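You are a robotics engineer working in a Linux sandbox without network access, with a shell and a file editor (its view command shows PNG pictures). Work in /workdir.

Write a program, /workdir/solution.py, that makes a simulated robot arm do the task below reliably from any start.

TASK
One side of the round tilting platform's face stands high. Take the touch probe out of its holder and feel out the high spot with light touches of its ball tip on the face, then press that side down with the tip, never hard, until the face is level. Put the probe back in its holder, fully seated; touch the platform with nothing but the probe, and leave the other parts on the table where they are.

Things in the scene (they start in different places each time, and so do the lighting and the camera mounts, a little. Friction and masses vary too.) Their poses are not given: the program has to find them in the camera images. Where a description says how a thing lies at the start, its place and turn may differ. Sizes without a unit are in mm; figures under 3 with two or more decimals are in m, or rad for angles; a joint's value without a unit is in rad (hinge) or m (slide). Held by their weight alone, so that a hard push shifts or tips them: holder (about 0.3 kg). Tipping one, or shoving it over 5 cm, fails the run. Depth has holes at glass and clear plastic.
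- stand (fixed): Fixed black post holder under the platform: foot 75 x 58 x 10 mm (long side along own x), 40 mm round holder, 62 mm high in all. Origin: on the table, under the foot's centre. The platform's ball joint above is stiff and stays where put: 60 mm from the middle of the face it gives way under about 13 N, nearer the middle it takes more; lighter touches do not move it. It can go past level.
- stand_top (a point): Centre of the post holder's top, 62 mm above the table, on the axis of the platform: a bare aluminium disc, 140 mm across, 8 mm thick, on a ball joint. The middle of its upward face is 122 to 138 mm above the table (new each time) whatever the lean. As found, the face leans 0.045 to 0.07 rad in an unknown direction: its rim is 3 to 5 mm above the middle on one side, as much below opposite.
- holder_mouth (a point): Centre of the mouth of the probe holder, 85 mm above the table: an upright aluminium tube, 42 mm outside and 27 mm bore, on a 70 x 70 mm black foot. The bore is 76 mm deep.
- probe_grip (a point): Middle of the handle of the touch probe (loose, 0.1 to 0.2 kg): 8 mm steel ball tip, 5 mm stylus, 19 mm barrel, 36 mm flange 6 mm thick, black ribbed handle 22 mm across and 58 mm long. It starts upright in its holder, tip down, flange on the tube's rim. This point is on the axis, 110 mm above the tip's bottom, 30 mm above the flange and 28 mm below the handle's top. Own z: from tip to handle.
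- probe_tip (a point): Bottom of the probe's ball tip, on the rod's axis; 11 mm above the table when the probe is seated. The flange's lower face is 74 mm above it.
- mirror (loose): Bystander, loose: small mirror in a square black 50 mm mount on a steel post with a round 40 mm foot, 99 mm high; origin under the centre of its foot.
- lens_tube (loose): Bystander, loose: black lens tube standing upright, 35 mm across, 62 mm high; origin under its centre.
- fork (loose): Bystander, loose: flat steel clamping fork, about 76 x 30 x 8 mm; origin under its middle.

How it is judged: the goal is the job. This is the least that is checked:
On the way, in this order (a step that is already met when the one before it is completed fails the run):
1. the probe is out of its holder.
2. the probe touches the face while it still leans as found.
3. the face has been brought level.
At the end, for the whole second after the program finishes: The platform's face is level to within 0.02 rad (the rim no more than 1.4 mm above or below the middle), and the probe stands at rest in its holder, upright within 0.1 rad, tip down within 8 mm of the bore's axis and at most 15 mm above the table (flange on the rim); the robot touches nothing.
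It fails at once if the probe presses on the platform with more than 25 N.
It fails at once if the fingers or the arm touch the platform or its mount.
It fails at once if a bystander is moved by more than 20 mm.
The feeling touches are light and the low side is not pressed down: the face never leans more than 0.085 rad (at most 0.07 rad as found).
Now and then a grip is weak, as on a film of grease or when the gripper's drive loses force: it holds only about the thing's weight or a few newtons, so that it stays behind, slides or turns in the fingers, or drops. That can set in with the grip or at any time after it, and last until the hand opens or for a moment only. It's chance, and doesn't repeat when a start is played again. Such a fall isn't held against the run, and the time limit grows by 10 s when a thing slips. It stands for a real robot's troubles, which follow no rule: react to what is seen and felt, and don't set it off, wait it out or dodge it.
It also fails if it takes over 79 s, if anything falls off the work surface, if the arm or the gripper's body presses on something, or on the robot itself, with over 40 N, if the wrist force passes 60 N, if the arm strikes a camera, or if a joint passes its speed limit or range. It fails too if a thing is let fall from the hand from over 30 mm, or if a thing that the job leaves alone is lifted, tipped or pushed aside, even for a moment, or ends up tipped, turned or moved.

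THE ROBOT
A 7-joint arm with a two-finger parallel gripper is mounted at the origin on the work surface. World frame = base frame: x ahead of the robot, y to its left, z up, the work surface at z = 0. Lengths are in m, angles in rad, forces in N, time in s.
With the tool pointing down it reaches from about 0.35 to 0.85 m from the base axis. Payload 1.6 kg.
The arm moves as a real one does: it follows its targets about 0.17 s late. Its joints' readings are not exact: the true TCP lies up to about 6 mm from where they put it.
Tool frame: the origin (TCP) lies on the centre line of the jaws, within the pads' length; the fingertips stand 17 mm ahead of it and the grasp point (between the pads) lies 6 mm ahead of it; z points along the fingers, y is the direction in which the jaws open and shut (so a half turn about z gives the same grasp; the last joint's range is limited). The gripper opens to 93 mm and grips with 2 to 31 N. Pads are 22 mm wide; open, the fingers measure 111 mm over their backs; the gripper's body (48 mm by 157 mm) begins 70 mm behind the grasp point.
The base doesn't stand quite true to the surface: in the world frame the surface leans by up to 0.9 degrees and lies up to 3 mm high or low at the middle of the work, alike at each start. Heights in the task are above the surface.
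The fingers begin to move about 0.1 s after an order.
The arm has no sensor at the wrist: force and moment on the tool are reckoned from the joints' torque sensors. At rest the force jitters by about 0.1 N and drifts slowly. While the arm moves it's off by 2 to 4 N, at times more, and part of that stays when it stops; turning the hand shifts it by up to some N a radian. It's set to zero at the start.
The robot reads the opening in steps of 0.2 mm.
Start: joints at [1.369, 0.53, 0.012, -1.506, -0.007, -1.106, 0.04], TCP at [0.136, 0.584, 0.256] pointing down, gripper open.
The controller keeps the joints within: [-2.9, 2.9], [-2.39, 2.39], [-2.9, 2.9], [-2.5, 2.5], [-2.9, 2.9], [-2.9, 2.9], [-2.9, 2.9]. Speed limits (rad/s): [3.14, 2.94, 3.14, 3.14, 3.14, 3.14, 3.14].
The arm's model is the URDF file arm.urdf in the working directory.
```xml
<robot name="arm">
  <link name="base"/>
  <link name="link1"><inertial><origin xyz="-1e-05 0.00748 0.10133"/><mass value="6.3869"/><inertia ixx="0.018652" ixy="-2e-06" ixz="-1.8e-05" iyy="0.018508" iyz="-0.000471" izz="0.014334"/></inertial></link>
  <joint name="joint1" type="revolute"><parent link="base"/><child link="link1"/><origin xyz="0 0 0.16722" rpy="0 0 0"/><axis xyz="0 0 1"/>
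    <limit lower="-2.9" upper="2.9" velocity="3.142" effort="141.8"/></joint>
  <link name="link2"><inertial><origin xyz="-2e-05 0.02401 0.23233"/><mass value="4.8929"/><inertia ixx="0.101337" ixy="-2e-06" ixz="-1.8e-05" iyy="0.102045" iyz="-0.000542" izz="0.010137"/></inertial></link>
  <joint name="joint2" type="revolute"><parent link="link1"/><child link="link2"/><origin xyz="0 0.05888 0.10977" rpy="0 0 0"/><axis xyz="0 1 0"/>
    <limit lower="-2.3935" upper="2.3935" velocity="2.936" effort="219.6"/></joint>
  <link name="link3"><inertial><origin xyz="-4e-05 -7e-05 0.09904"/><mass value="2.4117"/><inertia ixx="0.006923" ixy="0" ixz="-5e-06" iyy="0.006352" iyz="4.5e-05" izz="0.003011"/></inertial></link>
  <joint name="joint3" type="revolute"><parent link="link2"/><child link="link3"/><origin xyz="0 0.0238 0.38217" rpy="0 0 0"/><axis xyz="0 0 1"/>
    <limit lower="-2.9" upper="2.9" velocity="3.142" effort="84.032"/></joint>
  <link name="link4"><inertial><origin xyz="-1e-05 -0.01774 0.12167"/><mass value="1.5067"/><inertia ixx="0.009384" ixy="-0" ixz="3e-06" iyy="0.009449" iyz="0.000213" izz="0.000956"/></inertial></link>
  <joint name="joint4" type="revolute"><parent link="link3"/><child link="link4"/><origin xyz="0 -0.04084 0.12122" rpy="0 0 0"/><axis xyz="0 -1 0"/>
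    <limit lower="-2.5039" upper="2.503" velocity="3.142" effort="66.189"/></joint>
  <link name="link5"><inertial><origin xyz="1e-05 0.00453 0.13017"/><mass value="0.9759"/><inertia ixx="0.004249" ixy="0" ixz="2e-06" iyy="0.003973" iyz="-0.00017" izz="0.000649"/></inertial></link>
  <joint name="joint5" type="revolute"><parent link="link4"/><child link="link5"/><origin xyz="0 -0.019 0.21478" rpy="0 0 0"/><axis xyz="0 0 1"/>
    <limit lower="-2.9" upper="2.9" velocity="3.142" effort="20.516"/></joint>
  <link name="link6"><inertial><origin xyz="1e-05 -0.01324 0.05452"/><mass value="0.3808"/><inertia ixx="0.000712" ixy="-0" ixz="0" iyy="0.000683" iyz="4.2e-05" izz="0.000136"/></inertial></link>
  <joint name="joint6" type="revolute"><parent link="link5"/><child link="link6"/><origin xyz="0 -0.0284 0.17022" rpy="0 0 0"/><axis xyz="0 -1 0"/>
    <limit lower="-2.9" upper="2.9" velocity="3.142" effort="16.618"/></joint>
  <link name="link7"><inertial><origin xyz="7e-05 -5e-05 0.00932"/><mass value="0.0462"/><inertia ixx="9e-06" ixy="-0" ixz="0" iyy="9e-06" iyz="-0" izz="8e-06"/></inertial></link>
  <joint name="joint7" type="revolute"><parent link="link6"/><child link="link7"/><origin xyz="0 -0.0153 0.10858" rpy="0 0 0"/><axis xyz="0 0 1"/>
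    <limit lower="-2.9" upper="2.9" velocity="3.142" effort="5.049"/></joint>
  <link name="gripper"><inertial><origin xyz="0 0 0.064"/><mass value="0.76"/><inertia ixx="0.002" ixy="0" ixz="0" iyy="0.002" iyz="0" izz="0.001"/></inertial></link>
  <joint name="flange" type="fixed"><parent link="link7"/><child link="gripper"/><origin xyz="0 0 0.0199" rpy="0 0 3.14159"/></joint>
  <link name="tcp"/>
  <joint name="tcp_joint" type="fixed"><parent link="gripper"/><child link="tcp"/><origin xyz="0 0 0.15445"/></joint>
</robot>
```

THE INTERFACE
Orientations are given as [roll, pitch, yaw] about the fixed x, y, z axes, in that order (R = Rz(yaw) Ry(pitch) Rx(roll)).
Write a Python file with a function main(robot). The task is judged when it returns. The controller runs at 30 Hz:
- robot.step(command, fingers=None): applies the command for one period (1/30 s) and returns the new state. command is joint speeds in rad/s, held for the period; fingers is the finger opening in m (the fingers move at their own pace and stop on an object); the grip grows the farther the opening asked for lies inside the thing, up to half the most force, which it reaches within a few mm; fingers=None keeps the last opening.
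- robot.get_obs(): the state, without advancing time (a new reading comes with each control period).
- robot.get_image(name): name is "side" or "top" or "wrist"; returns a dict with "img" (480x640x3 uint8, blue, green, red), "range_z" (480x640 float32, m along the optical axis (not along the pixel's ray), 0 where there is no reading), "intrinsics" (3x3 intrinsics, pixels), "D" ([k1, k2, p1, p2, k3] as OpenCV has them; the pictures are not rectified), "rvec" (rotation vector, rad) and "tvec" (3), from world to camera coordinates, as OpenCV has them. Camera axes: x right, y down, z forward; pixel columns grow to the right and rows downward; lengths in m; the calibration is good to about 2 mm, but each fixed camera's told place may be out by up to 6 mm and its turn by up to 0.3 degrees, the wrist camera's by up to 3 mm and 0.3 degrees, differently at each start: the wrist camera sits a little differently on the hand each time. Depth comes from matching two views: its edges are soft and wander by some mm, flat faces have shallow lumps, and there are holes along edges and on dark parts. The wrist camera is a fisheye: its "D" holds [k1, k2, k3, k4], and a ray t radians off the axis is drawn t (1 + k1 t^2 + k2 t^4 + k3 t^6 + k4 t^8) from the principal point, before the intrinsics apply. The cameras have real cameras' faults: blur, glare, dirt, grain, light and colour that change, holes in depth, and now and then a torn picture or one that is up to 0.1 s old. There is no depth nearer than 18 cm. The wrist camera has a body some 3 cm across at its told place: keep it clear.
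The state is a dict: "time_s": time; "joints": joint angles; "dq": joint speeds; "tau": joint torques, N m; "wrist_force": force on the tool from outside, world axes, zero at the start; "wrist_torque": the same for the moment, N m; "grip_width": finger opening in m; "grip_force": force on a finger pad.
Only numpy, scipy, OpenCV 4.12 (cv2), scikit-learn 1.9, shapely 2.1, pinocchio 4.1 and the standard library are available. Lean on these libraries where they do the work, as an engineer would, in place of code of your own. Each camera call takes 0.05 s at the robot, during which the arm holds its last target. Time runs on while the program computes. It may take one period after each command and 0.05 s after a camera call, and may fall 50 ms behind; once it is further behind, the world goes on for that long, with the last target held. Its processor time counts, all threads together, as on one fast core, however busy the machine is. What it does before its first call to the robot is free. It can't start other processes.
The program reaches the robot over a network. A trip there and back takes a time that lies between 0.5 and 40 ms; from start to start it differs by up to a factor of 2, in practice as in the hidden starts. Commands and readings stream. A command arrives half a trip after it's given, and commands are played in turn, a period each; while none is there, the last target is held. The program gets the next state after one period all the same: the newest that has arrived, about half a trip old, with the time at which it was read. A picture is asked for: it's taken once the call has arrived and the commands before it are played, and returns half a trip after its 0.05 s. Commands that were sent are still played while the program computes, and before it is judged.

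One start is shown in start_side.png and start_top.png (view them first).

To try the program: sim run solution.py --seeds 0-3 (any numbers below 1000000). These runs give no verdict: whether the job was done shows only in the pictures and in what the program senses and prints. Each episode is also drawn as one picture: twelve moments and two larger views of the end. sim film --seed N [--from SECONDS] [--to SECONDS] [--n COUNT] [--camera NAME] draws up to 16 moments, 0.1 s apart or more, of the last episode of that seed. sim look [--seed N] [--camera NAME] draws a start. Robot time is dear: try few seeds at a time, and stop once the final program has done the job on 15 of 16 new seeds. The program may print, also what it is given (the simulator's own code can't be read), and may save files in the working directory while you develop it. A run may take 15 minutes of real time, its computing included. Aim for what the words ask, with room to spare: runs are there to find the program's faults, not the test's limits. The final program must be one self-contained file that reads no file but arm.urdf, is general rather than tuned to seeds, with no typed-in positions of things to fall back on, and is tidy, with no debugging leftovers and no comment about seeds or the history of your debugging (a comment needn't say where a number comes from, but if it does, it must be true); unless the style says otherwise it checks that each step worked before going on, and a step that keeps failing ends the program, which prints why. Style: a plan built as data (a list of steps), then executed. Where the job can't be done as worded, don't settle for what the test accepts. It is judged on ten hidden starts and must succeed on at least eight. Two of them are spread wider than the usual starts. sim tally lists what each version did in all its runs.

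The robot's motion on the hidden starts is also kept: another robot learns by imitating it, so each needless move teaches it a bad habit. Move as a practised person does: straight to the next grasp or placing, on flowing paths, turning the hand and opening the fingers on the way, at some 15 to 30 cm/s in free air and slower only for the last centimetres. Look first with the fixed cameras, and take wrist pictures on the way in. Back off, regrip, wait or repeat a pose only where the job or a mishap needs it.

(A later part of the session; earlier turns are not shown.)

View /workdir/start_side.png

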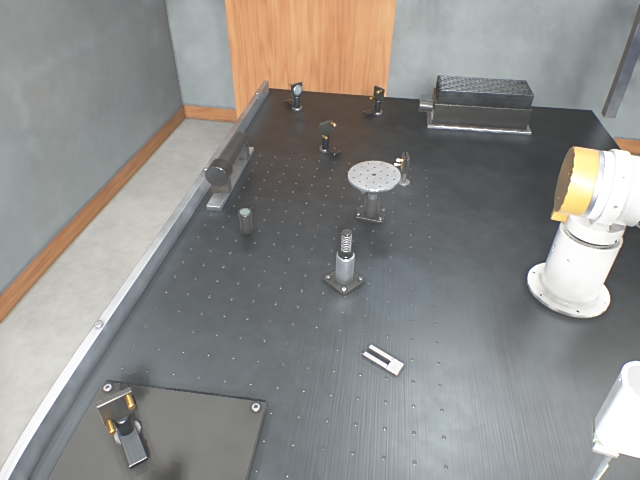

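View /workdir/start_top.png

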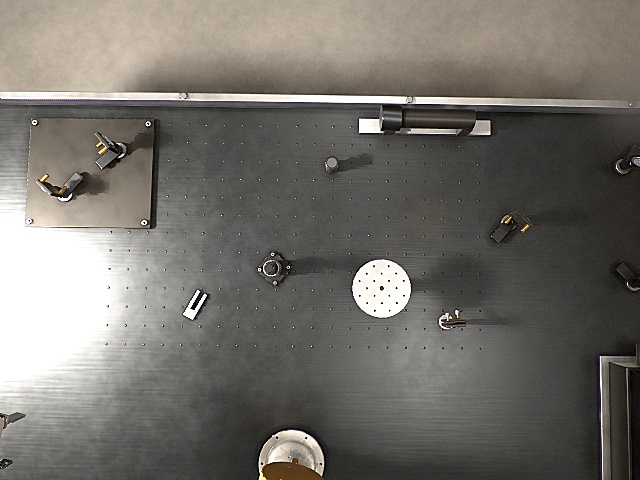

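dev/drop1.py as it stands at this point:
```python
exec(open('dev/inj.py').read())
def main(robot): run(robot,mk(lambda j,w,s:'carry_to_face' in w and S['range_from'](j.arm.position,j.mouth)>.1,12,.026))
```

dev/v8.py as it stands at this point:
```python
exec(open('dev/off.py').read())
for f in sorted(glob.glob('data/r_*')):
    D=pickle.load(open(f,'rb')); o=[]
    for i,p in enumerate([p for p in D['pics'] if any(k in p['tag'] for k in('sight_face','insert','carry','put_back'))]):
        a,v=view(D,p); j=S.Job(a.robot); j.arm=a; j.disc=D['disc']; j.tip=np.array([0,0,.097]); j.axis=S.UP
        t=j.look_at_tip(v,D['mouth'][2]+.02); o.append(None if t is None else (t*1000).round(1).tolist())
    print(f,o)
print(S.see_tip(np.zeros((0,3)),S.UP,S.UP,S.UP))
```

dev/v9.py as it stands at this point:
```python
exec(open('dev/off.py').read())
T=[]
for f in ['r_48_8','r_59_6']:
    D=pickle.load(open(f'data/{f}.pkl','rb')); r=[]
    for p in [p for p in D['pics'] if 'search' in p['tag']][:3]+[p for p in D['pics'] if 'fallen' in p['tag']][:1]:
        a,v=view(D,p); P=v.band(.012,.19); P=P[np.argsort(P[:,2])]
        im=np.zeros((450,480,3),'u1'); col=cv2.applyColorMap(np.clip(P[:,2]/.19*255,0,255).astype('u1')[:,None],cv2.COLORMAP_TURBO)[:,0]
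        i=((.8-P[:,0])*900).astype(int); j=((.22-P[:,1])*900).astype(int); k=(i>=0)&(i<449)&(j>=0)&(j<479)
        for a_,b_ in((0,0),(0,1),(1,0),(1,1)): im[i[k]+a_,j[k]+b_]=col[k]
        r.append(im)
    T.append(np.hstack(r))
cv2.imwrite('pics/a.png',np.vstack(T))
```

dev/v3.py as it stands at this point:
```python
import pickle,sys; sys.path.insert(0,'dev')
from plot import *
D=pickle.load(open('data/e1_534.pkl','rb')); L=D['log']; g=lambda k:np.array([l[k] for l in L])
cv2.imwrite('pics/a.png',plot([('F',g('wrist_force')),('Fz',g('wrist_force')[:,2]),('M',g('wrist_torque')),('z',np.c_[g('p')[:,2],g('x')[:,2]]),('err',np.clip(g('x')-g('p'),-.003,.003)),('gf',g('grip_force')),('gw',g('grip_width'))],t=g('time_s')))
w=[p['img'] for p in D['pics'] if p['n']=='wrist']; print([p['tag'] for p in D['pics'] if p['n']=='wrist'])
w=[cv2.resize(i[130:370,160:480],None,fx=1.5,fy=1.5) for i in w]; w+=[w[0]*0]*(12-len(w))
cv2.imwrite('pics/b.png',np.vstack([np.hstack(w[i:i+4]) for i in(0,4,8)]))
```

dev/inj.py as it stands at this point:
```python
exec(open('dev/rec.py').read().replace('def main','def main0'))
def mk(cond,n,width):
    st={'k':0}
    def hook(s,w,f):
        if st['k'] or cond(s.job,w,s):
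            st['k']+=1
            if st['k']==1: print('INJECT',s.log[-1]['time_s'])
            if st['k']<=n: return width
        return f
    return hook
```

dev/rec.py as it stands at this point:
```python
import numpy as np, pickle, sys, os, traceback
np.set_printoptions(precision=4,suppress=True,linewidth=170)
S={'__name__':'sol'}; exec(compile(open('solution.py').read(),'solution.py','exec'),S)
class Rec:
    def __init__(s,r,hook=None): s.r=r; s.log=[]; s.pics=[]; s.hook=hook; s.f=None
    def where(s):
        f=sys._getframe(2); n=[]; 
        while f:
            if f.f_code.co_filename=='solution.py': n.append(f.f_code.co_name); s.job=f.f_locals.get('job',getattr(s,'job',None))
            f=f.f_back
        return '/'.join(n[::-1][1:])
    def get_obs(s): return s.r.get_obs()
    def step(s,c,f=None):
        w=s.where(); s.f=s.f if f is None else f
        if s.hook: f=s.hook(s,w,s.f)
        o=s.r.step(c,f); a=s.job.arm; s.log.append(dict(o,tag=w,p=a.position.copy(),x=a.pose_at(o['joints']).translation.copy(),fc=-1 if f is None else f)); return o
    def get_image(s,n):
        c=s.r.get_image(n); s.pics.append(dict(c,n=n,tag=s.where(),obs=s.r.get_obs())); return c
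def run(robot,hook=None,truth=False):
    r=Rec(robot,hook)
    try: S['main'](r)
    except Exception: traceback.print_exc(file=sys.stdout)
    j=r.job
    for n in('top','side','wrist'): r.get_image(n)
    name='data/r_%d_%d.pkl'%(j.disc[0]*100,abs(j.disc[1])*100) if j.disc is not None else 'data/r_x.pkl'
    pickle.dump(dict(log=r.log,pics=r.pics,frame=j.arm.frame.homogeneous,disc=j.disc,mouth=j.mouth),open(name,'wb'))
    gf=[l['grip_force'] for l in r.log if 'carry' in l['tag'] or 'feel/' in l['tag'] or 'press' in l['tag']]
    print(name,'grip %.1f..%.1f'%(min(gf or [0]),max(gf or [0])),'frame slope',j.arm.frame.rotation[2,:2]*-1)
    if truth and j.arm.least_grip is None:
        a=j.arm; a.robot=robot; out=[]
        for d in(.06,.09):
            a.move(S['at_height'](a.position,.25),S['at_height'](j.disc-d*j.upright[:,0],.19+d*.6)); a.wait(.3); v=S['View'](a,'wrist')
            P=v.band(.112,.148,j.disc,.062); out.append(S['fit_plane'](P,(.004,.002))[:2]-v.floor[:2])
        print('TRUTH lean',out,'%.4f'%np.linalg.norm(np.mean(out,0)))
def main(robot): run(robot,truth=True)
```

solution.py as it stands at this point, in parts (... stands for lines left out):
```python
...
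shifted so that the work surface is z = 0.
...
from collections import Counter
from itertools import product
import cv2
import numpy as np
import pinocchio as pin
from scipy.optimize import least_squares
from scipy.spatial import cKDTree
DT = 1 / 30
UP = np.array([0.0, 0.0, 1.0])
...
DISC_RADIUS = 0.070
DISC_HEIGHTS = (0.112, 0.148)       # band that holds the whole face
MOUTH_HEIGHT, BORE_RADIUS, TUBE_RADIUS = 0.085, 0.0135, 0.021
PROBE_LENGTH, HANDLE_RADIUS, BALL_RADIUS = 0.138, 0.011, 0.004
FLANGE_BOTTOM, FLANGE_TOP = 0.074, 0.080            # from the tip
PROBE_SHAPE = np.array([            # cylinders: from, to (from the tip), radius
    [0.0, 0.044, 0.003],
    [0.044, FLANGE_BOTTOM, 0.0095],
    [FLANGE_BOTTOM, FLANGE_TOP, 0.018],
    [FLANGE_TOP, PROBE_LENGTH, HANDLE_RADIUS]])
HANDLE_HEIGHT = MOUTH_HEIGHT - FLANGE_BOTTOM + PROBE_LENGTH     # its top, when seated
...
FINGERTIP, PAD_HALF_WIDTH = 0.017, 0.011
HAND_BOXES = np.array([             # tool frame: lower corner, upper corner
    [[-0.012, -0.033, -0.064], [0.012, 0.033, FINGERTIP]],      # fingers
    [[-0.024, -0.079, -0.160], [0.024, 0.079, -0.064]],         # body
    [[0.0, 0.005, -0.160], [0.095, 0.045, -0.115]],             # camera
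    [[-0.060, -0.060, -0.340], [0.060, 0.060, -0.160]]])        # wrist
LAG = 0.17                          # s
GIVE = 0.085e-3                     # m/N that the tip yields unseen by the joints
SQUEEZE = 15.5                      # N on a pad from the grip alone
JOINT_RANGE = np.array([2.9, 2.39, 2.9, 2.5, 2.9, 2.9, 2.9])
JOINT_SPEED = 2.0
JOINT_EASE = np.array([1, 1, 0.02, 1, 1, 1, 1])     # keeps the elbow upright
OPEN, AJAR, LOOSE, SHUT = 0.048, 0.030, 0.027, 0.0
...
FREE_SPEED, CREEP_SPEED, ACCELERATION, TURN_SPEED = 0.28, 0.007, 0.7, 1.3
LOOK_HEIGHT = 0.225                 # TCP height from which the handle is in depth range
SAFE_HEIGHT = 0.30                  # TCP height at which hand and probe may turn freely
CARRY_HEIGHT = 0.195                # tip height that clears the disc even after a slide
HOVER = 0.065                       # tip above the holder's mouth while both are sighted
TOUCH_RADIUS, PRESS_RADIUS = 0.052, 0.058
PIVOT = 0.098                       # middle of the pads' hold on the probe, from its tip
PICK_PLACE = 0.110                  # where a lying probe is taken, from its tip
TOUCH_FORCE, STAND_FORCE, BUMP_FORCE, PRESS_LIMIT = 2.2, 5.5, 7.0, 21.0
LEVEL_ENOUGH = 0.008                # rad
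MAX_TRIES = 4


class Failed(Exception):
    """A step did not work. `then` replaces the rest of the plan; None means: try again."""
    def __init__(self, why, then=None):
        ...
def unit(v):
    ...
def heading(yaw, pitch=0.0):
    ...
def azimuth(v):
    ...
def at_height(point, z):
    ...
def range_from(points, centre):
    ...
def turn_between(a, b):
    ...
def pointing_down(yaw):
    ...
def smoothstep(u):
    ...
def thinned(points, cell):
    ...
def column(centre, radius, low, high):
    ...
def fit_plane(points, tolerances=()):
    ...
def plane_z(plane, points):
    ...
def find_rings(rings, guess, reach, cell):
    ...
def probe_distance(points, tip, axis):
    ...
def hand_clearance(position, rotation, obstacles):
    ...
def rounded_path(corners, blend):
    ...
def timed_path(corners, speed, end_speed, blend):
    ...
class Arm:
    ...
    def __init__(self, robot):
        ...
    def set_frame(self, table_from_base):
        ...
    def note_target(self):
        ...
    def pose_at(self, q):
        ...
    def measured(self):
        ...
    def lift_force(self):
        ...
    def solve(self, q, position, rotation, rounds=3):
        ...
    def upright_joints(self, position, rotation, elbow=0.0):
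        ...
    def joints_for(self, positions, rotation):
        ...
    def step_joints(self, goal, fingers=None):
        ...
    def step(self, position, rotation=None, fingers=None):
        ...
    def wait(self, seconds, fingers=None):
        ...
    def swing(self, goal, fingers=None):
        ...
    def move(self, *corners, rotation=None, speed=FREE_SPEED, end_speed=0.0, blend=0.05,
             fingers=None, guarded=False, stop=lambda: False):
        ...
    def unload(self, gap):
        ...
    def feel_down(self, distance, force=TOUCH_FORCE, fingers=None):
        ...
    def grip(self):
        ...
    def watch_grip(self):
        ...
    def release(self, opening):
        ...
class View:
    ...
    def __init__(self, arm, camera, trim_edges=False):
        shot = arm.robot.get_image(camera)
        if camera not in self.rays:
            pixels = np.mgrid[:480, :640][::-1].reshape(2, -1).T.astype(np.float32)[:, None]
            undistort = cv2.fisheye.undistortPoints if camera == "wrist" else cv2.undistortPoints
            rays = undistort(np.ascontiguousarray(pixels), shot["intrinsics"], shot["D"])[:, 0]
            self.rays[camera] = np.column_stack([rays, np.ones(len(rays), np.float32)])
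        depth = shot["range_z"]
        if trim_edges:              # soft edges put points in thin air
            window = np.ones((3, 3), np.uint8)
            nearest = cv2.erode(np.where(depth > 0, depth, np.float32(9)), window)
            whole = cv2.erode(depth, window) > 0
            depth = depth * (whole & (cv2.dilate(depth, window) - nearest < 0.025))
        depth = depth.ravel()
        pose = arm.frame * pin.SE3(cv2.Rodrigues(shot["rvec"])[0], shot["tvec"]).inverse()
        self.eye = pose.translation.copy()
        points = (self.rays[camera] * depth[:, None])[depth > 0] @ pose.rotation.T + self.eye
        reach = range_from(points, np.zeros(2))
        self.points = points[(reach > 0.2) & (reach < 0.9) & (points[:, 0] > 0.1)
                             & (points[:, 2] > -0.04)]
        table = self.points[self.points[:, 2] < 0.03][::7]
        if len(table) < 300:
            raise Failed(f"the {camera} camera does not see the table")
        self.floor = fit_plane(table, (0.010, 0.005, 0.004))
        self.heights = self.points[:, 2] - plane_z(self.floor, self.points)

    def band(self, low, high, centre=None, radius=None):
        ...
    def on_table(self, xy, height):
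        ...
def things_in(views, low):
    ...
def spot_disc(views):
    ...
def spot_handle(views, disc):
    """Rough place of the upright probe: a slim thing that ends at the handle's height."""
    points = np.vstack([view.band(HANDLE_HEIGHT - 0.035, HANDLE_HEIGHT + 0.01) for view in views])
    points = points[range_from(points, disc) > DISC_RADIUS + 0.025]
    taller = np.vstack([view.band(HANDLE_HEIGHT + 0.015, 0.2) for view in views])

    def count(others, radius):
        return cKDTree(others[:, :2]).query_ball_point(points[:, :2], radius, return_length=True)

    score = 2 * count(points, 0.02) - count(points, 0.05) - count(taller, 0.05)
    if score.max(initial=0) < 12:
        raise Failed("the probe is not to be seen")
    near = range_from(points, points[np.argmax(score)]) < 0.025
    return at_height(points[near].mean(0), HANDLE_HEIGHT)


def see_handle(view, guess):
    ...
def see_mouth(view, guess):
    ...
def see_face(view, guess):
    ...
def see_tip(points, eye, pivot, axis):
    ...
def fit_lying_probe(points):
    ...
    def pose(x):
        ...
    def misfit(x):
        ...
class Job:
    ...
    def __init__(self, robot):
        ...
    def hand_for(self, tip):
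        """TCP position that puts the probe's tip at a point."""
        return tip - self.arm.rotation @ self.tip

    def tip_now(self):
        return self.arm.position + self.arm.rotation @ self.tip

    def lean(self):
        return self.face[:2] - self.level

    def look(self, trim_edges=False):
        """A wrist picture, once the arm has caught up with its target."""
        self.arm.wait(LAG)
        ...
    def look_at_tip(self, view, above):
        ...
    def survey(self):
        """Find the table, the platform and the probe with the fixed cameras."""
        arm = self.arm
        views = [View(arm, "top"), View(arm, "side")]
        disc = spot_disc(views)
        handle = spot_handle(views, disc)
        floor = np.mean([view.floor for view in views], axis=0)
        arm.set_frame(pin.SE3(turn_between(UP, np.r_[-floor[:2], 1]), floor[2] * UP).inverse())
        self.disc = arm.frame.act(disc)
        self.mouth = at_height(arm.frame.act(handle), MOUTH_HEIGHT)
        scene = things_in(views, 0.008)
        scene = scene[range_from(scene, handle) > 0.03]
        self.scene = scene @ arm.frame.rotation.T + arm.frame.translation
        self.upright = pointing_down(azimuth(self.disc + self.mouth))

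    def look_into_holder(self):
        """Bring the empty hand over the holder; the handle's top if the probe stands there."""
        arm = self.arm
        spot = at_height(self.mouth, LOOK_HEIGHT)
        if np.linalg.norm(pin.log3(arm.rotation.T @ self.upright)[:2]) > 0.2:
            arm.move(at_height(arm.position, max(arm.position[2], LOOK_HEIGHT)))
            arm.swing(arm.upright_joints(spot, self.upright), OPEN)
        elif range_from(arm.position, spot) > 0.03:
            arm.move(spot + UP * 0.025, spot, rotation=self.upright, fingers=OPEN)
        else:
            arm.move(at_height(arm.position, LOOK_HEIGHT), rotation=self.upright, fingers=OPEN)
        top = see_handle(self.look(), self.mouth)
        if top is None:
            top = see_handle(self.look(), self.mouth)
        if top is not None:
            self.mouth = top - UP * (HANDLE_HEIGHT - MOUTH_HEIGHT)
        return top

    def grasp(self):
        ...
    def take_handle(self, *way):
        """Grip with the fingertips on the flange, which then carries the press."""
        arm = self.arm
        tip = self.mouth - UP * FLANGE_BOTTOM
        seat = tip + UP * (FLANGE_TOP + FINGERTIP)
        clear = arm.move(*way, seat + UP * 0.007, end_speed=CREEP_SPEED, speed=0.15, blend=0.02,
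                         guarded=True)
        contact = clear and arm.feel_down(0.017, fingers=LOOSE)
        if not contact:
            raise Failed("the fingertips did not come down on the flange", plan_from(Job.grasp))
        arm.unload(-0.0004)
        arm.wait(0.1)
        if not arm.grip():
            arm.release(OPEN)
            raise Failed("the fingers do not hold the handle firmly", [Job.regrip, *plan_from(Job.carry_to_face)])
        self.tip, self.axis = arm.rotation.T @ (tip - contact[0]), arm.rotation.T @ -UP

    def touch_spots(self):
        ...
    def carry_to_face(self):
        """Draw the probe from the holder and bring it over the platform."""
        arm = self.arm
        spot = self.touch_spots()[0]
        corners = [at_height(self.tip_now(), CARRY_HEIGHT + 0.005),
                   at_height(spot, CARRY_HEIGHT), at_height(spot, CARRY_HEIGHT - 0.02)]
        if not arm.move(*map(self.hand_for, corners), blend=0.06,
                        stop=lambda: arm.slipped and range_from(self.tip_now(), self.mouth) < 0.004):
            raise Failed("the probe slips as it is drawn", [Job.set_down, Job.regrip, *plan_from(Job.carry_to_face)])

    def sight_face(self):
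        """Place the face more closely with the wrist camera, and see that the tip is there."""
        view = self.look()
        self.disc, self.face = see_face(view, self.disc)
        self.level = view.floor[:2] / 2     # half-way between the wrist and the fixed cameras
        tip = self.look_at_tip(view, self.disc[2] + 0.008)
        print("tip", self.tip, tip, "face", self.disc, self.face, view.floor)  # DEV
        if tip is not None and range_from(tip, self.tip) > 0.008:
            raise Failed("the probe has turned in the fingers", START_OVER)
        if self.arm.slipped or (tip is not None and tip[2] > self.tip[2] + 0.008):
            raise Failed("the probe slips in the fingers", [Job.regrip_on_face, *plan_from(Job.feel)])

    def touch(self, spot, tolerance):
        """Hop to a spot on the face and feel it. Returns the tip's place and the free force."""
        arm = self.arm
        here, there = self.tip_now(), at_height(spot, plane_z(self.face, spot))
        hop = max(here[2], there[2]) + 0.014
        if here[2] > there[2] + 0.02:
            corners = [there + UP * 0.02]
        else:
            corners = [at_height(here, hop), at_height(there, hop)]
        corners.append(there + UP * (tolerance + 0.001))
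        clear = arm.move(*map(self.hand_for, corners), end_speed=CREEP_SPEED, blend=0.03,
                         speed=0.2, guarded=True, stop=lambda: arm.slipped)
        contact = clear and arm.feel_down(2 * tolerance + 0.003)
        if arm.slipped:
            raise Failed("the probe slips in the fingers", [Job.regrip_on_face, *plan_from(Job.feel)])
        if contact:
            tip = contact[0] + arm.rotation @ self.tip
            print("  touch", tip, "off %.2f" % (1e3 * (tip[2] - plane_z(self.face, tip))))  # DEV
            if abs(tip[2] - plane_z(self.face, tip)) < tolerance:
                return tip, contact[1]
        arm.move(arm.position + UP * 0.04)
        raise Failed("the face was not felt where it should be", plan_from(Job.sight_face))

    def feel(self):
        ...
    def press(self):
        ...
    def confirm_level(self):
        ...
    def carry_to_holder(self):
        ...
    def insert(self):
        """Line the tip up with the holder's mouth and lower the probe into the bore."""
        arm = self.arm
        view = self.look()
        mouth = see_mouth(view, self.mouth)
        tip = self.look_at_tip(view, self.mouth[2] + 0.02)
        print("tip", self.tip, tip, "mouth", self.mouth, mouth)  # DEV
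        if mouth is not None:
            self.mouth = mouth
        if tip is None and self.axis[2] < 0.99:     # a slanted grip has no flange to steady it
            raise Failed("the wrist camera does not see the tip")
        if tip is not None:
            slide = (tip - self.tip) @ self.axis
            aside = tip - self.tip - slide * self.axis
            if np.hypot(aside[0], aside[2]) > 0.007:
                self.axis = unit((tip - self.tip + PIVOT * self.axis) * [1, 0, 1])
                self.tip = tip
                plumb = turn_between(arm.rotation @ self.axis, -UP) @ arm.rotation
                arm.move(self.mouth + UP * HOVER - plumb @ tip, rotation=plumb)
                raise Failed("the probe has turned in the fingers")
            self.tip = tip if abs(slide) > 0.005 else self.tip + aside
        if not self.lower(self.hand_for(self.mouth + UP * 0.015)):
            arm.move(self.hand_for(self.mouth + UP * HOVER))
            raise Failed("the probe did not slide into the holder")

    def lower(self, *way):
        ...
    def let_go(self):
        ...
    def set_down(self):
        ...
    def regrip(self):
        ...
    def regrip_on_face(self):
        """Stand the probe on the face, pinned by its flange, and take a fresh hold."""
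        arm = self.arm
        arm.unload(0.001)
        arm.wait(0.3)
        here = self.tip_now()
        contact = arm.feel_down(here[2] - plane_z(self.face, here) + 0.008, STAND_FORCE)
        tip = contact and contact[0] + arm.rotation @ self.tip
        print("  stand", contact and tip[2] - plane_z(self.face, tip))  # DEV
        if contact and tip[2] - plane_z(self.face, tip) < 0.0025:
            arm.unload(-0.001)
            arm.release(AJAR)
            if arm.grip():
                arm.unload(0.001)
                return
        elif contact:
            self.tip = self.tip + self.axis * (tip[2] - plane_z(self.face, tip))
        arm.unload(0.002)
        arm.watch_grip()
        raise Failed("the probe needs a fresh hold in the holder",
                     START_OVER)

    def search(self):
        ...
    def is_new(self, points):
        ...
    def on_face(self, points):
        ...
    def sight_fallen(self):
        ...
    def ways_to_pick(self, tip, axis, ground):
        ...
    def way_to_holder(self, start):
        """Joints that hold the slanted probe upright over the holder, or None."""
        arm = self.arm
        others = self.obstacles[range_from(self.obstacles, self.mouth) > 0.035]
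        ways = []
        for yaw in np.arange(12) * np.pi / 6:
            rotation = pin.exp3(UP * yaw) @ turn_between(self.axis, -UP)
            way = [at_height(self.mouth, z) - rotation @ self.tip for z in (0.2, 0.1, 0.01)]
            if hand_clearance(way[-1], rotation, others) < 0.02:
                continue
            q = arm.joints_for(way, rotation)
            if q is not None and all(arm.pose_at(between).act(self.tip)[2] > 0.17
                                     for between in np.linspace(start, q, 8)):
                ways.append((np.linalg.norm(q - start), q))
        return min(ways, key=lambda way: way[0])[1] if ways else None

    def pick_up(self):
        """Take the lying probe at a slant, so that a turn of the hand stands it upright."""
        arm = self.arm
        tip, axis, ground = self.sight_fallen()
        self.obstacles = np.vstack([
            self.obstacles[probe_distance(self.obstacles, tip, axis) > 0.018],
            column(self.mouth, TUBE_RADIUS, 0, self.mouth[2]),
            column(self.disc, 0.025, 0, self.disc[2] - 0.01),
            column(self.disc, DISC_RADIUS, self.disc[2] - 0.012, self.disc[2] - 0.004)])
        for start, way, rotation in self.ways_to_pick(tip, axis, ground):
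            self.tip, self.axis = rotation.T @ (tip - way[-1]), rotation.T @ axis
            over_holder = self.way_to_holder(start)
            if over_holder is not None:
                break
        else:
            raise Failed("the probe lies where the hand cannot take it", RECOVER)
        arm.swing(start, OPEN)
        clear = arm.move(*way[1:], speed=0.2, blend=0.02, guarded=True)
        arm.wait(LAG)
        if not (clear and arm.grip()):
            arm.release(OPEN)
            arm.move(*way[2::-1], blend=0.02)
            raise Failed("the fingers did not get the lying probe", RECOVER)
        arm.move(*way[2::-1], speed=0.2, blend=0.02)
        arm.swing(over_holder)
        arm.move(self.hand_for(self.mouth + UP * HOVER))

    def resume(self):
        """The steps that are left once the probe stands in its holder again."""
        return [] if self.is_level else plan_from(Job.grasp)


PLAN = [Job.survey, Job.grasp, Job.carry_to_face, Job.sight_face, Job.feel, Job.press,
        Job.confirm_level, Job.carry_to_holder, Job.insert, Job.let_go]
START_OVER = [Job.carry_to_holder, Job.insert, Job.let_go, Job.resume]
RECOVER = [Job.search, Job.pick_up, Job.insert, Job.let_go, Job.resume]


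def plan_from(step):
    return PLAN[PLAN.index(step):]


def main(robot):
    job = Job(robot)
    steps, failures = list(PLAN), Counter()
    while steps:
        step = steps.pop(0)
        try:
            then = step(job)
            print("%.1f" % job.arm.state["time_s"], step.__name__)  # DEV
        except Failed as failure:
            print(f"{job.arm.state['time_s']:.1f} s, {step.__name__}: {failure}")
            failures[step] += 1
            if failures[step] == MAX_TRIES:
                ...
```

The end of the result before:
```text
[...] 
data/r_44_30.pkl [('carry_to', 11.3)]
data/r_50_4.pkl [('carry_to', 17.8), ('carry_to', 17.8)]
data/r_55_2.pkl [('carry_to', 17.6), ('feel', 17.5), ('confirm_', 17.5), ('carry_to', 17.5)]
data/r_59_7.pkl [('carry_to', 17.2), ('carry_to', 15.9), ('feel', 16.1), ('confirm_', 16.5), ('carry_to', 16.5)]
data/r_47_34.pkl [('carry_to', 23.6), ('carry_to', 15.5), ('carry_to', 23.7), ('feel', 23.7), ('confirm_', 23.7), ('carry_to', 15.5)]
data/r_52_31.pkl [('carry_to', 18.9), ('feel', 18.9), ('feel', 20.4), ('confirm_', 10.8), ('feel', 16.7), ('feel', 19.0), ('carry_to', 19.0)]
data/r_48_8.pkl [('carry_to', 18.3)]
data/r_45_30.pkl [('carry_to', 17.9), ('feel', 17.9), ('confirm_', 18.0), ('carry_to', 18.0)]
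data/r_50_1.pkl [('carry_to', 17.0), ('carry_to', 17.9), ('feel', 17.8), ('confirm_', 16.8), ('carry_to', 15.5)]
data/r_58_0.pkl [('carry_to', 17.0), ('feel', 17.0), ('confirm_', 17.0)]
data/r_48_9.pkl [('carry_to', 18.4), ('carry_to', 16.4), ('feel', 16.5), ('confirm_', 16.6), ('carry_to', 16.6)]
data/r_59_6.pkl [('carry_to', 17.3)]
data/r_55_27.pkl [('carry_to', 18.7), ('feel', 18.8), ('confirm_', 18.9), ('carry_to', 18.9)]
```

```bash
cd /workdir; python3 - <<'E'
s=open('solution.py').read()
s=s.replace("2.2, 5.5, 7.0, 21.0","2.2, 4.0, 7.0, 21.0").replace("arm.unload(-0.001)","arm.unload(-0.0003)")
s=s.replace('''            raise Failed("the probe slips in the fingers",
                         [Job.regrip_on_face, *(plan_from(Job.carry_to_holder) if self.is_level else plan_from(Job.feel))])''','''            raise Failed("the probe slips in the fingers", REGRIP_ON_FACE)''')
s=s.replace("[Job.regrip_on_face, *plan_from(Job.feel)]","REGRIP_ON_FACE")
s=s.replace("[Job.regrip, *plan_from(Job.carry_to_face)]","REGRIP").replace("[Job.set_down, Job.regrip, *plan_from(Job.carry_to_face)]","[Job.set_down, *REGRIP]")
s=s.replace('''        arm = self.arm
        arm.unload(0.001)
        arm.wait(0.3)
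''','''        arm = self.arm
        self.is_level = False
        arm.unload(0.001)
        arm.wait(0.3)
''')
a=s.index("PLAN = [Job.survey"); b=s.index("def main")
s=s[:a]+'''PLAN = [Job.survey, Job.grasp, Job.carry_to_face, Job.sight_face, Job.feel, Job.press,
        Job.confirm_level, Job.carry_to_holder, Job.insert, Job.let_go]


def plan_from(step):
    return PLAN[PLAN.index(step):]


# Plans that take over after a mishap.
REGRIP = [Job.regrip, *plan_from(Job.carry_to_face)]
REGRIP_ON_FACE = [Job.regrip_on_face, *plan_from(Job.feel)]
START_OVER = [*plan_from(Job.carry_to_holder), Job.resume]
RECOVER = [Job.search, Job.pick_up, *plan_from(Job.insert), Job.resume]


'''+s[b:]
open('solution.py','w').write(s)
E
cat > dev/drop2.py <<'E'
exec(open('dev/slide.py').read().replace('def main','def main1'))
def main(robot): run(robot,mk(nth('confirm_level/feel/touch/move',36),25,.04),truth=True)
E
sim run dev/drop1.py --seeds 10; sim run dev/drop2.py --seeds 14-15
```

```text
seed 10: ran (22.35 s, 0.23 s of it while the program computed)
  peaks (forces smoothed over 0.04 s; joint_speed as a share of its limit): {'wrist_N': 9.22, 'joint_speed': 0.52}
  printed:
    0.0 survey
    7.3 grasp
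    INJECT 8.4833
    9.1 s, carry_to_face: the probe has slipped out of the fingers
    fallen [ 0.5141 -0.2171  0.0242] 248 469
    10.0 search
      fit (array([ 0.5599, -0.1383,  0.0334]), array([0.4543, 0.8825, 0.122 ])) 1145
      fit (array([ 0.5592, -0.1373,  0.0336]), array([0.4443, 0.8877, 0.1206])) 1088
       way 0.012 0.03 0.3 [-0.647   0.4598  0.0045 -1.5202  0.4269 -1.2607 -1.9036]
    19.9 pick_up
    tip [0.097  0.     0.0401] None mouth [ 0.4368 -0.3134  0.0915] None
    20.1 s, insert: the wrist camera does not see the tip
    tip [0.097  0.     0.0401] None mouth [ 0.4368 -0.3134  0.0915] None
    20.4 s, insert: the wrist camera does not see the tip
    tip [0.097  0.     0.0401] None mouth [ 0.4368 -0.3134  0.0915] None
    20.6 s, insert: the wrist camera does not see the tip
    tip [0.097  0.     0.0401] None mouth [ 0.4368 -0.3134  0.0915] None
    20.8 s, insert: the wrist camera does not see the tip
    giving up: insert keeps failing
    data/r_59_7.pkl grip 0.0..21.4 frame slope [ 0.0028 -0.0102]
seed 10 drawn, picture: /workdir/pics/film_25_10.png
1 run
seed 14: ran (37.1 s, 0.3 s of it while the program computed)
  peaks (forces smoothed over 0.04 s; joint_speed as a share of its limit): {'wrist_N': 12.81, 'joint_speed': 0.52}
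  printed:
    0.0 survey
    6.5 grasp
    8.8 carry_to_face
    tip [-0.0005  0.      0.0966] [-0.0007  0.      0.0963] face [ 0.6419 -0.1293  0.126 ] [-0.0032 -0.0561  0.1208] [ 0.0071  0.0062 -0.0006]
    8.9 sight_face
      touch [ 0.5904 -0.1307  0.1259] off -0.36
      touch [ 0.6673 -0.0837  0.1226] off -0.78
      touch [ 0.6694 -0.1739  0.1282] off -0.22
    felt a lean of 0.0660 rad
    [-0.0084 -0.0654] [-0.0048 -0.0623  0.1206]
    15.1 feel
      touch [ 0.635  -0.187   0.1291] off -0.02
      press load 14.2 left 0.08
    18.6 press
      touch [ 0.6694 -0.1739  0.1257] off 0.16
    INJECT 20.8583
    21.0 s, confirm_level: the probe slips in the fingers
    22.0 s, regrip_on_face: the probe has slipped out of the fingers
    fallen [ 0.4278 -0.0796  0.0159] 104 165
    23.4 search
      fit (array([ 0.3366, -0.0606,  0.028 ]), array([-0.949 ,  0.2949,  0.1111])) 756
      fit (array([ 0.3356, -0.0609,  0.0272]), array([-0.952 ,  0.2888,  0.1011])) 796
       way 0.012 0.0 0.3 [-0.6719  0.3642  0.6907 -1.7419 -0.1187 -1.4963 -2.7829]
    34.6 pick_up
    tip [ 0.0971 -0.      0.0399] None mouth [0.6423 0.1486 0.0883] None
    34.8 s, insert: the wrist camera does not see the tip
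    tip [ 0.0971 -0.      0.0399] None mouth [0.6423 0.1486 0.0883] None
    35.0 s, insert: the wrist camera does not see the tip
    tip [ 0.0971 -0.      0.0399] None mouth [0.6423 0.1486 0.0883] None
    35.3 s, insert: the wrist camera does not see the tip
    tip [ 0.0971 -0.      0.0399] None mouth [0.6423 0.1486 0.0883] None
    35.5 s, insert: the wrist camera does not see the tip
    giving up: insert keeps failing
    data/r_64_13.pkl grip 0.0..22.4 frame slope [ 0.0056 -0.0152]
seed 15: stopped at 39.50 s: the program stopped with an error, or used up its computing time (39.5 s, 0.17 s of it while the program computed)
  peaks (forces smoothed over 0.04 s; joint_speed as a share of its limit): {'wrist_N': 14.5, 'joint_speed': 0.46}
  printed:
    Traceback (most recent call last):
      File "/workdir/dev/drop2.py", line 2, in main
        def main(robot): run(robot,mk(nth('confirm_level/feel/touch/move',36),25,.04),truth=True)
                         ~~~^^^^^^^^^^^^^^^^^^^^^^^^^^^^^^^^^^^^^^^^^^^^^^^^^^^^^^^^^^^^^^^^^^^^^
      File "<string>", line 26, in run
    OSError: [Errno 27] File too large
    0.0 survey
    7.5 grasp
    10.0 carry_to_face
    tip [-0.0004 -0.0003  0.0958] [ 0.0004 -0.0032  0.0947] face [0.5703 0.0664 0.1409] [-0.0559  0.0416  0.1701] [0.004  0.0073 0.0027]
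    10.2 sight_face
      touch [0.5198 0.0768 0.1437] off -0.47
      touch [0.5872 0.0171 0.1382] off 0.25
      touch [0.6052 0.1054 0.1404] off -0.23
    felt a lean of 0.0616 rad
    [-0.0529  0.0316] [-0.0509  0.0352  0.1675]
    16.1 feel
      touch [0.521  0.0962 0.1443] off -0.03
      press load 15.3 left 0.07
    19.5 press
      touch [0.5198 0.0768 0.1407] off -0.01
    INJECT 21.775
    21.9 s, confirm_level: the probe slips in the fingers
    22.9 s, regrip_on_face: the probe has slipped out of the fingers
    fallen [0.8519 0.2037 0.0198] 119 298
    24.2 search
      fit None 212
      fit None 207
      fit None 209
      fit None 203
      fit None 196
      fit None 184
      fit None 205
      fit None 196
    27.5 s, pick_up: the probe is not seen lying still
    fallen [0.8512 0.1942 0.0224] 131 227
    29.0 search
      fit None 205
      fit None 201
      fit None 190
      fit None 202
      fit None 177
      fit None 181
      fit None 207
      fit None 195
    31.4 s, pick_up: the probe is not seen lying still
    fallen [0.8509 0.1963 0.0185] 123 228
    32.9 search
      fit None 190
      fit None 185
      fit None 192
      fit None 182
      fit None 204
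      fit None 198
      fit None 175
      fit None 184
    35.3 s, pick_up: the probe is not seen lying still
    fallen [0.8507 0.1958 0.021 ] 123 205
    36.8 search
      fit None 205
      fit None 198
      fit None 210
      fit None 189
      fit None 182
      fit None 194
      fit None 204
      fit None 203
    39.3 s, pick_up: the probe is not seen lying still
    giving up: pick_up keeps failing
seed 14 drawn, picture: /workdir/pics/film_27_14.png
seed 15 drawn, picture: /workdir/pics/film_27_15.png
2 run
```

```bash
cd /workdir; rm -f data/r_57_6.pkl; ls -la data | awk '{print $5,$9}' | tr '\n' ' '; cat > dev/v11.py <<'E'
exec(open('dev/off.py').read())
o=[]
for f in ['r_59_7','r_64_13']:
    D=pickle.load(open(f'data/{f}.pkl','rb')); p=[p for p in D['pics'] if 'insert' in p['tag']][0]
    o.append(np.hstack([p['img'],cv2.applyColorMap(np.clip((p['range_z']-.1)/.4*255,0,255).astype('u1'),cv2.COLORMAP_TURBO)]))
cv2.imwrite('pics/a.png',np.vstack(o))
E
python3 dev/v11.py
```

View /workdir/pics/a.png

View /workdir/pics/film_27_15.png

```text
  4096 . 4096 .. 35010543 e1_534.pkl 35045138 e1_627.pkl 33124171 e2_466.pkl 33154363 e2_650.pkl 12905483 g0.pkl 12905483 g1.pkl 12905483 g2.pkl 12905483 g3.pkl 12905483 g4.pkl 12905483 g5.pkl 13017702 r_44_30.pkl 24506932 r_45_30.pkl 28856605 r_47_34.pkl 56224151 r_48_8.pkl 48344967 r_48_9.pkl 24188625 r_50_1.pkl 24251054 r_50_4.pkl 20087328 r_52_31.pkl 19931443 r_55_2.pkl 19911511 r_55_27.pkl 19885598 r_58_0.pkl 56239395 r_59_6.pkl 32612880 r_59_7.pkl 35016102 r_64_13.pkl
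```

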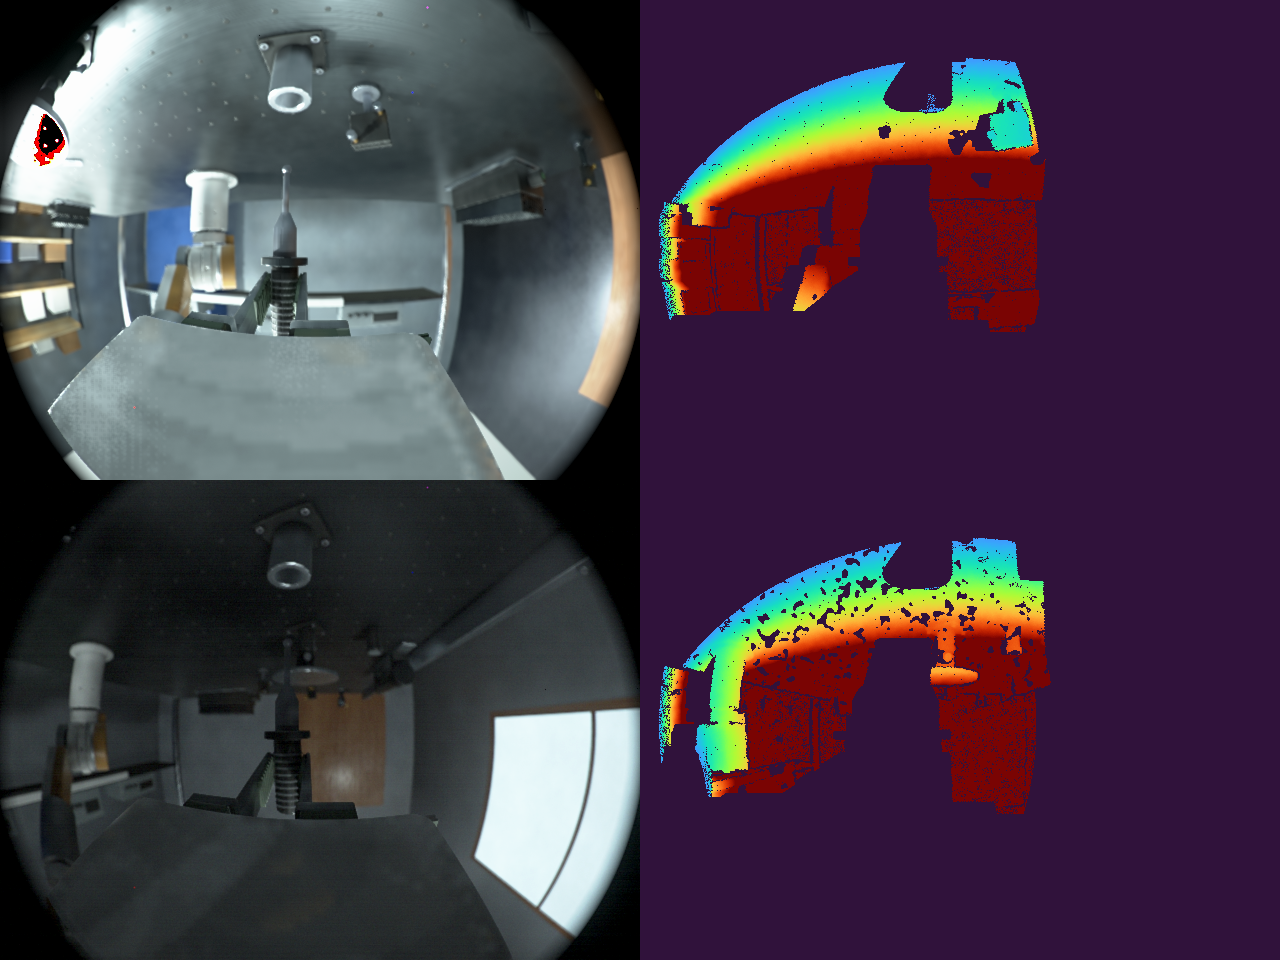

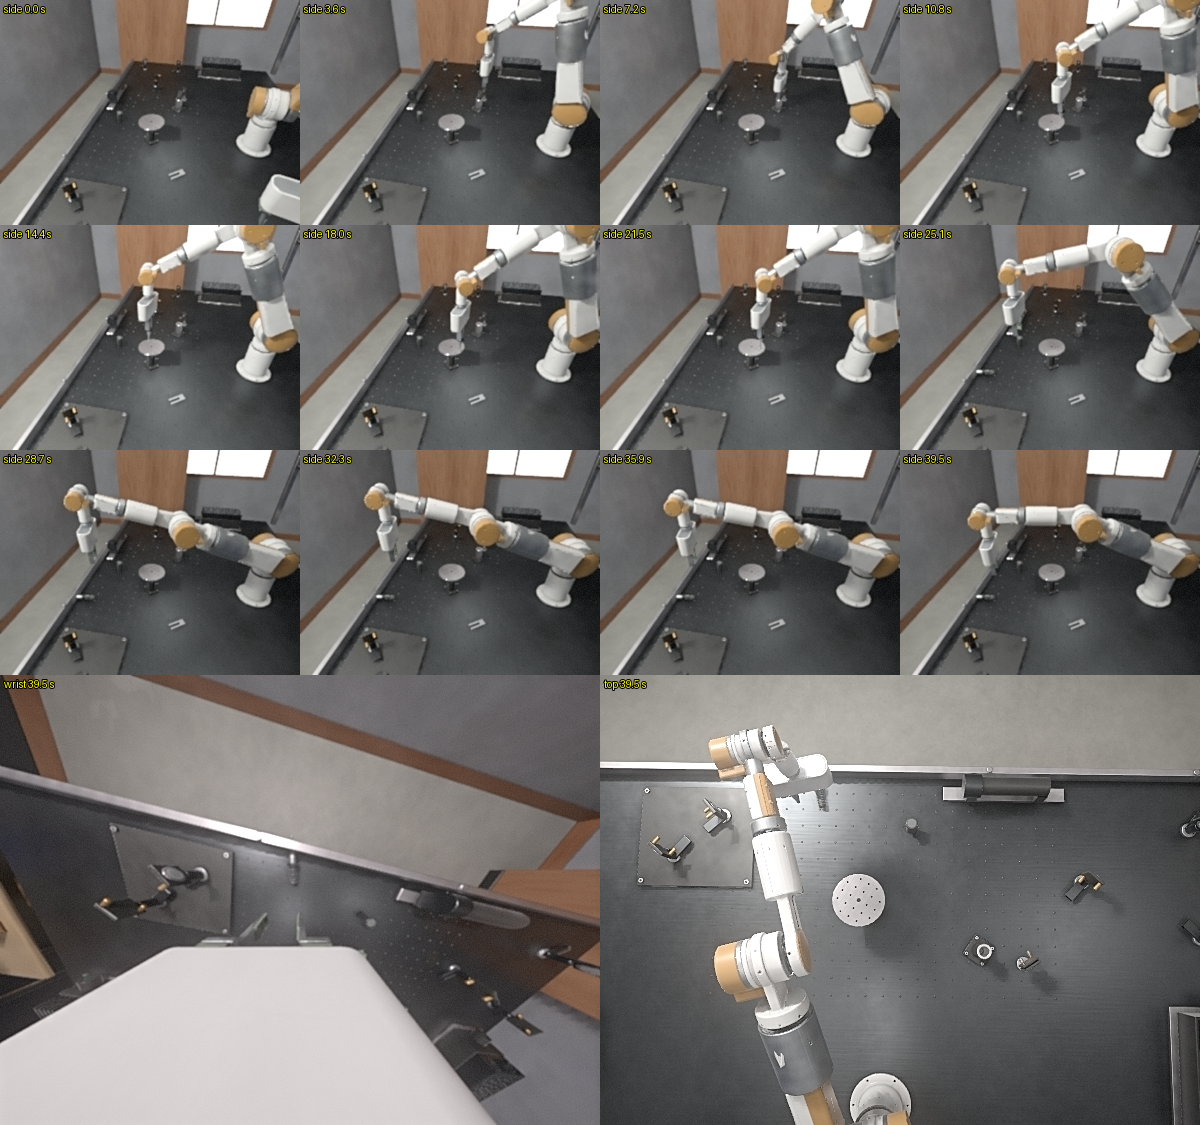

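```bash
cd /workdir; python3 - <<'E'
s=open('solution.py').read()
a=s.index("        if tip is None and self.axis[2]"); b=s.index("        if tip is not None:\n            slide")
s=s[:a]+s[b:]
s=s.replace('''    def lean(self):''','''    def hover(self, rotation):
        """TCP position for sighting the holder; a slanted hand stands back to be in depth range."""
        return self.mouth + UP * HOVER - rotation @ self.tip - 0.05 * at_height(rotation[:, 2], 0)

    def lean(self):''')
s=s.replace("arm.move(self.mouth + UP * HOVER - plumb @ tip, rotation=plumb)","arm.move(self.hover(plumb), rotation=plumb)")
s=s.replace('''            arm.move(self.hand_for(self.mouth + UP * HOVER))
''','''            arm.move(self.hand_for(self.mouth + UP * HOVER), self.hover(arm.rotation), blend=0.02)
''')
s=s.replace('''        arm.move(self.hand_for(self.mouth + UP * HOVER))
''','''        arm.move(self.hover(arm.rotation))
''')
s=s.replace('''            way = [at_height(self.mouth, z) - rotation @ self.tip for z in (0.2, 0.1, 0.01)]
            if hand_clearance(way[-1], rotation, others) < 0.02:
''','''            hover = self.hover(rotation)
            way = [hover + UP * 0.05, hover, self.mouth - UP * FLANGE_BOTTOM - rotation @ self.tip]
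            if min(hand_clearance(position, rotation, others) for position in way) < 0.02:
''')
s=s.replace("(reach < 0.9)","(reach < 1.0)")
s=s.replace('''    points = points[range_from(points, disc) > DISC_RADIUS + 0.025]
''','''    points = points[(range_from(points, disc) > DISC_RADIUS + 0.025)
                    & (range_from(points, np.zeros(2)) < 0.88)]
''')
s=s.replace("self.points[self.points[:, 2] < 0.03][::7]","points[(reach > 0.2) & (reach < 0.9) & (points[:, 0] > 0.1)\n                       & (np.abs(points[:, 2]) < 0.035)][::7]")
s=s.replace('''        reach = range_from(points, np.zeros(2))
        self.points = points[(reach > 0.2) & (reach < 1.0) & (points[:, 0] > 0.1)
                             & (points[:, 2] > -0.04)]
        table = points[(reach > 0.2) & (reach < 0.9) & (points[:, 0] > 0.1)
                       & (np.abs(points[:, 2]) < 0.035)][::7]
''','''        reach = range_from(points, np.zeros(2))
        ahead = (reach > 0.2) & (points[:, 0] > 0.1) & (points[:, 2] > -0.04)
        self.points = points[ahead & (reach < 1.0)]
        table = points[ahead & (reach < 0.9) & (points[:, 2] < 0.03)][::7]
''')
open('solution.py','w').write(s)
s=open('dev/rec.py').read()
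s=s.replace("pics=r.pics,","pics=r.pics[:24],")
open('dev/rec.py','w').write(s)
E
sim run dev/drop1.py --seeds 10; sim run dev/drop2.py --seeds 14-15
```

```text
seed 10: ran (56.33 s, 0.34 s of it while the program computed)
  peaks (forces smoothed over 0.04 s; joint_speed as a share of its limit): {'wrist_N': 14.9, 'joint_speed': 0.52}
  printed:
    0.0 survey
    7.2 grasp
    INJECT 8.3917
    9.0 s, carry_to_face: the probe has slipped out of the fingers
    fallen [ 0.5078 -0.2205  0.0293] 224 442
    9.9 search
      fit (array([ 0.5561, -0.1381,  0.033 ]), array([0.45  , 0.8853, 0.1171])) 1210
      fit (array([ 0.5562, -0.1367,  0.0333]), array([0.4437, 0.8883, 0.1186])) 1246
       way 0.012 0.03 0.3 [-0.6482  0.455   0.0044 -1.5277  0.4251 -1.2585 -1.9061]
    20.0 pick_up
    tip [ 0.097  -0.      0.0401] None mouth [ 0.4368 -0.3135  0.0915] [ 0.4358 -0.3105  0.0923]
      seat [ 0.0002 -0.0002 -0.0048]
    24.4 insert
    27.0 let_go
    27.0 resume
    30.2 grasp
    32.5 carry_to_face
    tip [-0.0005 -0.0003  0.0978] [ 0.0012 -0.0019  0.0971] face [ 0.599  -0.0708  0.1335] [-0.0491  0.0264  0.1648] [0.0095 0.0026 0.001 ]
    32.6 sight_face
      touch [ 0.5505 -0.0529  0.1364] off -0.03
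      touch [ 0.6083 -0.1221  0.132 ] off 0.26
      touch [ 0.6393 -0.0375  0.132 ] off -0.41
    felt a lean of 0.0599 rad
    [-0.057   0.0183] [-0.0523  0.0196  0.1662]
    38.5 feel
      touch [ 0.5442 -0.0531  0.1366] off -0.11
      press load 15.0 left 0.09
    42.0 press
      touch [ 0.5505 -0.053   0.1333] off 0.02
      touch [ 0.6084 -0.122   0.1335] off 0.07
      touch [ 0.6392 -0.0374  0.1335] off -0.21
    felt a lean of 0.0034 rad
    [-0.0022 -0.0026] [ 0.0025 -0.0013  0.1318]
    47.7 confirm_level
    49.7 carry_to_holder
    tip [-0.0005 -0.0003  0.0978] [ 0.0006 -0.0017  0.0983] mouth [ 0.4373 -0.3115  0.0915] [ 0.4373 -0.3115  0.0917]
      seat [ 0.0003 -0.0004  0.0003]
    53.3 insert
    54.7 let_go
    done: the face is level and the probe is back in its holder
    data/r_59_7.pkl grip 0.0..21.3 frame slope [ 0.0029 -0.0103]
seed 10 drawn, picture: /workdir/pics/film_28_10.png
1 run
seed 14: ran (63.78 s, 0.35 s of it while the program computed)
  peaks (forces smoothed over 0.04 s; joint_speed as a share of its limit): {'wrist_N': 12.77, 'joint_speed': 0.52}
  printed:
    0.0 survey
    6.5 grasp
    8.7 carry_to_face
    tip [-0.0005  0.      0.0965] [-0.0003 -0.0003  0.0962] face [ 0.6414 -0.1293  0.126 ] [-0.0026 -0.0563  0.1204] [ 0.0072  0.006  -0.0006]
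    8.9 sight_face
      touch [ 0.5898 -0.1307  0.126 ] off -0.25
      touch [ 0.6667 -0.0838  0.1227] off -0.71
      touch [ 0.6688 -0.1739  0.1282] off -0.19
    felt a lean of 0.0656 rad
    [-0.0086 -0.065 ] [-0.005  -0.062   0.1208]
    15.0 feel
      touch [ 0.6342 -0.187   0.1292] off -0.01
      press load 13.8 left 0.06
    18.5 press
      touch [ 0.6689 -0.1739  0.1257] off 0.15
    INJECT 20.725
    20.9 s, confirm_level: the probe slips in the fingers
    21.8 s, regrip_on_face: the probe has slipped out of the fingers
    fallen [ 0.4278 -0.0783  0.0169] 104 300
    23.2 search
      fit (array([ 0.3314, -0.055 ,  0.028 ]), array([-0.946 ,  0.3053,  0.1092])) 737
      fit (array([ 0.3321, -0.0548,  0.0283]), array([-0.9445,  0.3086,  0.1127])) 740
       way 0.012 0.0 0.3 [-0.6725  0.3615  0.6907 -1.7482 -0.105  -1.5001 -2.7648]
    34.6 pick_up
    tip [ 0.097  -0.      0.0401] None mouth [0.6421 0.1486 0.0883] [0.6396 0.1516 0.0869]
      seat [0.0003 0.0001 0.0017]
    38.2 insert
    40.5 let_go
    40.5 resume
    43.9 grasp
    46.1 carry_to_face
    tip [-0.0005  0.0001  0.0966] [-0.0006  0.      0.0968] face [ 0.6414 -0.1303  0.1261] [0.007  0.008  0.1227] [ 0.0072  0.0058 -0.0006]
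    46.3 sight_face
      touch [ 0.5898 -0.1318  0.1253] off -0.46
      touch [ 0.6689 -0.1749  0.1257] off -0.24
      touch [ 0.6667 -0.0848  0.1259] off -0.73
    felt a lean of 0.0032 rad
    [ 0.0032 -0.0004] [0.0068 0.0026 0.1216]
    52.5 feel
    52.5 press
    52.5 confirm_level
    54.0 carry_to_holder
    tip [-0.0005  0.0001  0.0966] [-0.0006  0.0001  0.0968] mouth [0.6421 0.1496 0.0883] [0.6421 0.1486 0.0884]
      seat [ 0.0005 -0.      0.0001]
    57.6 insert
    59.1 let_go
    done: the face is level and the probe is back in its holder
    data/r_64_13.pkl grip 0.0..22.4 frame slope [ 0.0055 -0.015 ]
    TRUTH lean [array([0.0007, 0.0019]), array([0.0001, 0.002 ])] 0.0020
seed 15: stopped at 28.96 s: the arm or the gripper's body pressed on something with over 40 N (arm upper2 on fork_c0) (28.96 s, 0.22 s of it while the program computed)
  peaks (forces smoothed over 0.04 s; joint_speed as a share of its limit): {'wrist_N': 14.52, 'joint_speed': 0.5}
  printed:
    0.0 survey
    7.4 grasp
    9.9 carry_to_face
    tip [-0.0004 -0.0003  0.0958] [ 0.0002 -0.0035  0.0968] face [0.5704 0.0664 0.141 ] [-0.0551  0.0427  0.1696] [0.0043 0.0068 0.0027]
    10.1 sight_face
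      touch [0.5199 0.0768 0.1438] off -0.47
      touch [0.5874 0.0171 0.1383] off 0.33
      touch [0.6053 0.1055 0.1404] off -0.33
    felt a lean of 0.0611 rad
    [-0.0527  0.0309] [-0.0506  0.0343  0.1674]
    16.0 feel
      touch [0.5209 0.0958 0.1444] off -0.00
      press load 14.9 left 0.03
    19.5 press
      touch [0.5199 0.0768 0.1408] off -0.03
    INJECT 21.7417
    21.9 s, confirm_level: the probe slips in the fingers
    22.8 s, regrip_on_face: the probe has slipped out of the fingers
    fallen [0.8564 0.1866 0.0282] 286 677
    24.2 search
      fit (array([0.9426, 0.2083, 0.0348]), array([0.9615, 0.2463, 0.122 ])) 1485
      fit (array([0.9432, 0.2088, 0.0342]), array([0.9613, 0.2506, 0.1141])) 1491
       way 0.012 0.0 0.5 [ 0.2532  1.7252  0.0199  1.1856 -0.0257 -1.9884 -0.033 ]
seed 14 drawn, picture: /workdir/pics/film_30_14.png
seed 15 drawn, picture: /workdir/pics/film_30_15.png
2 run
```

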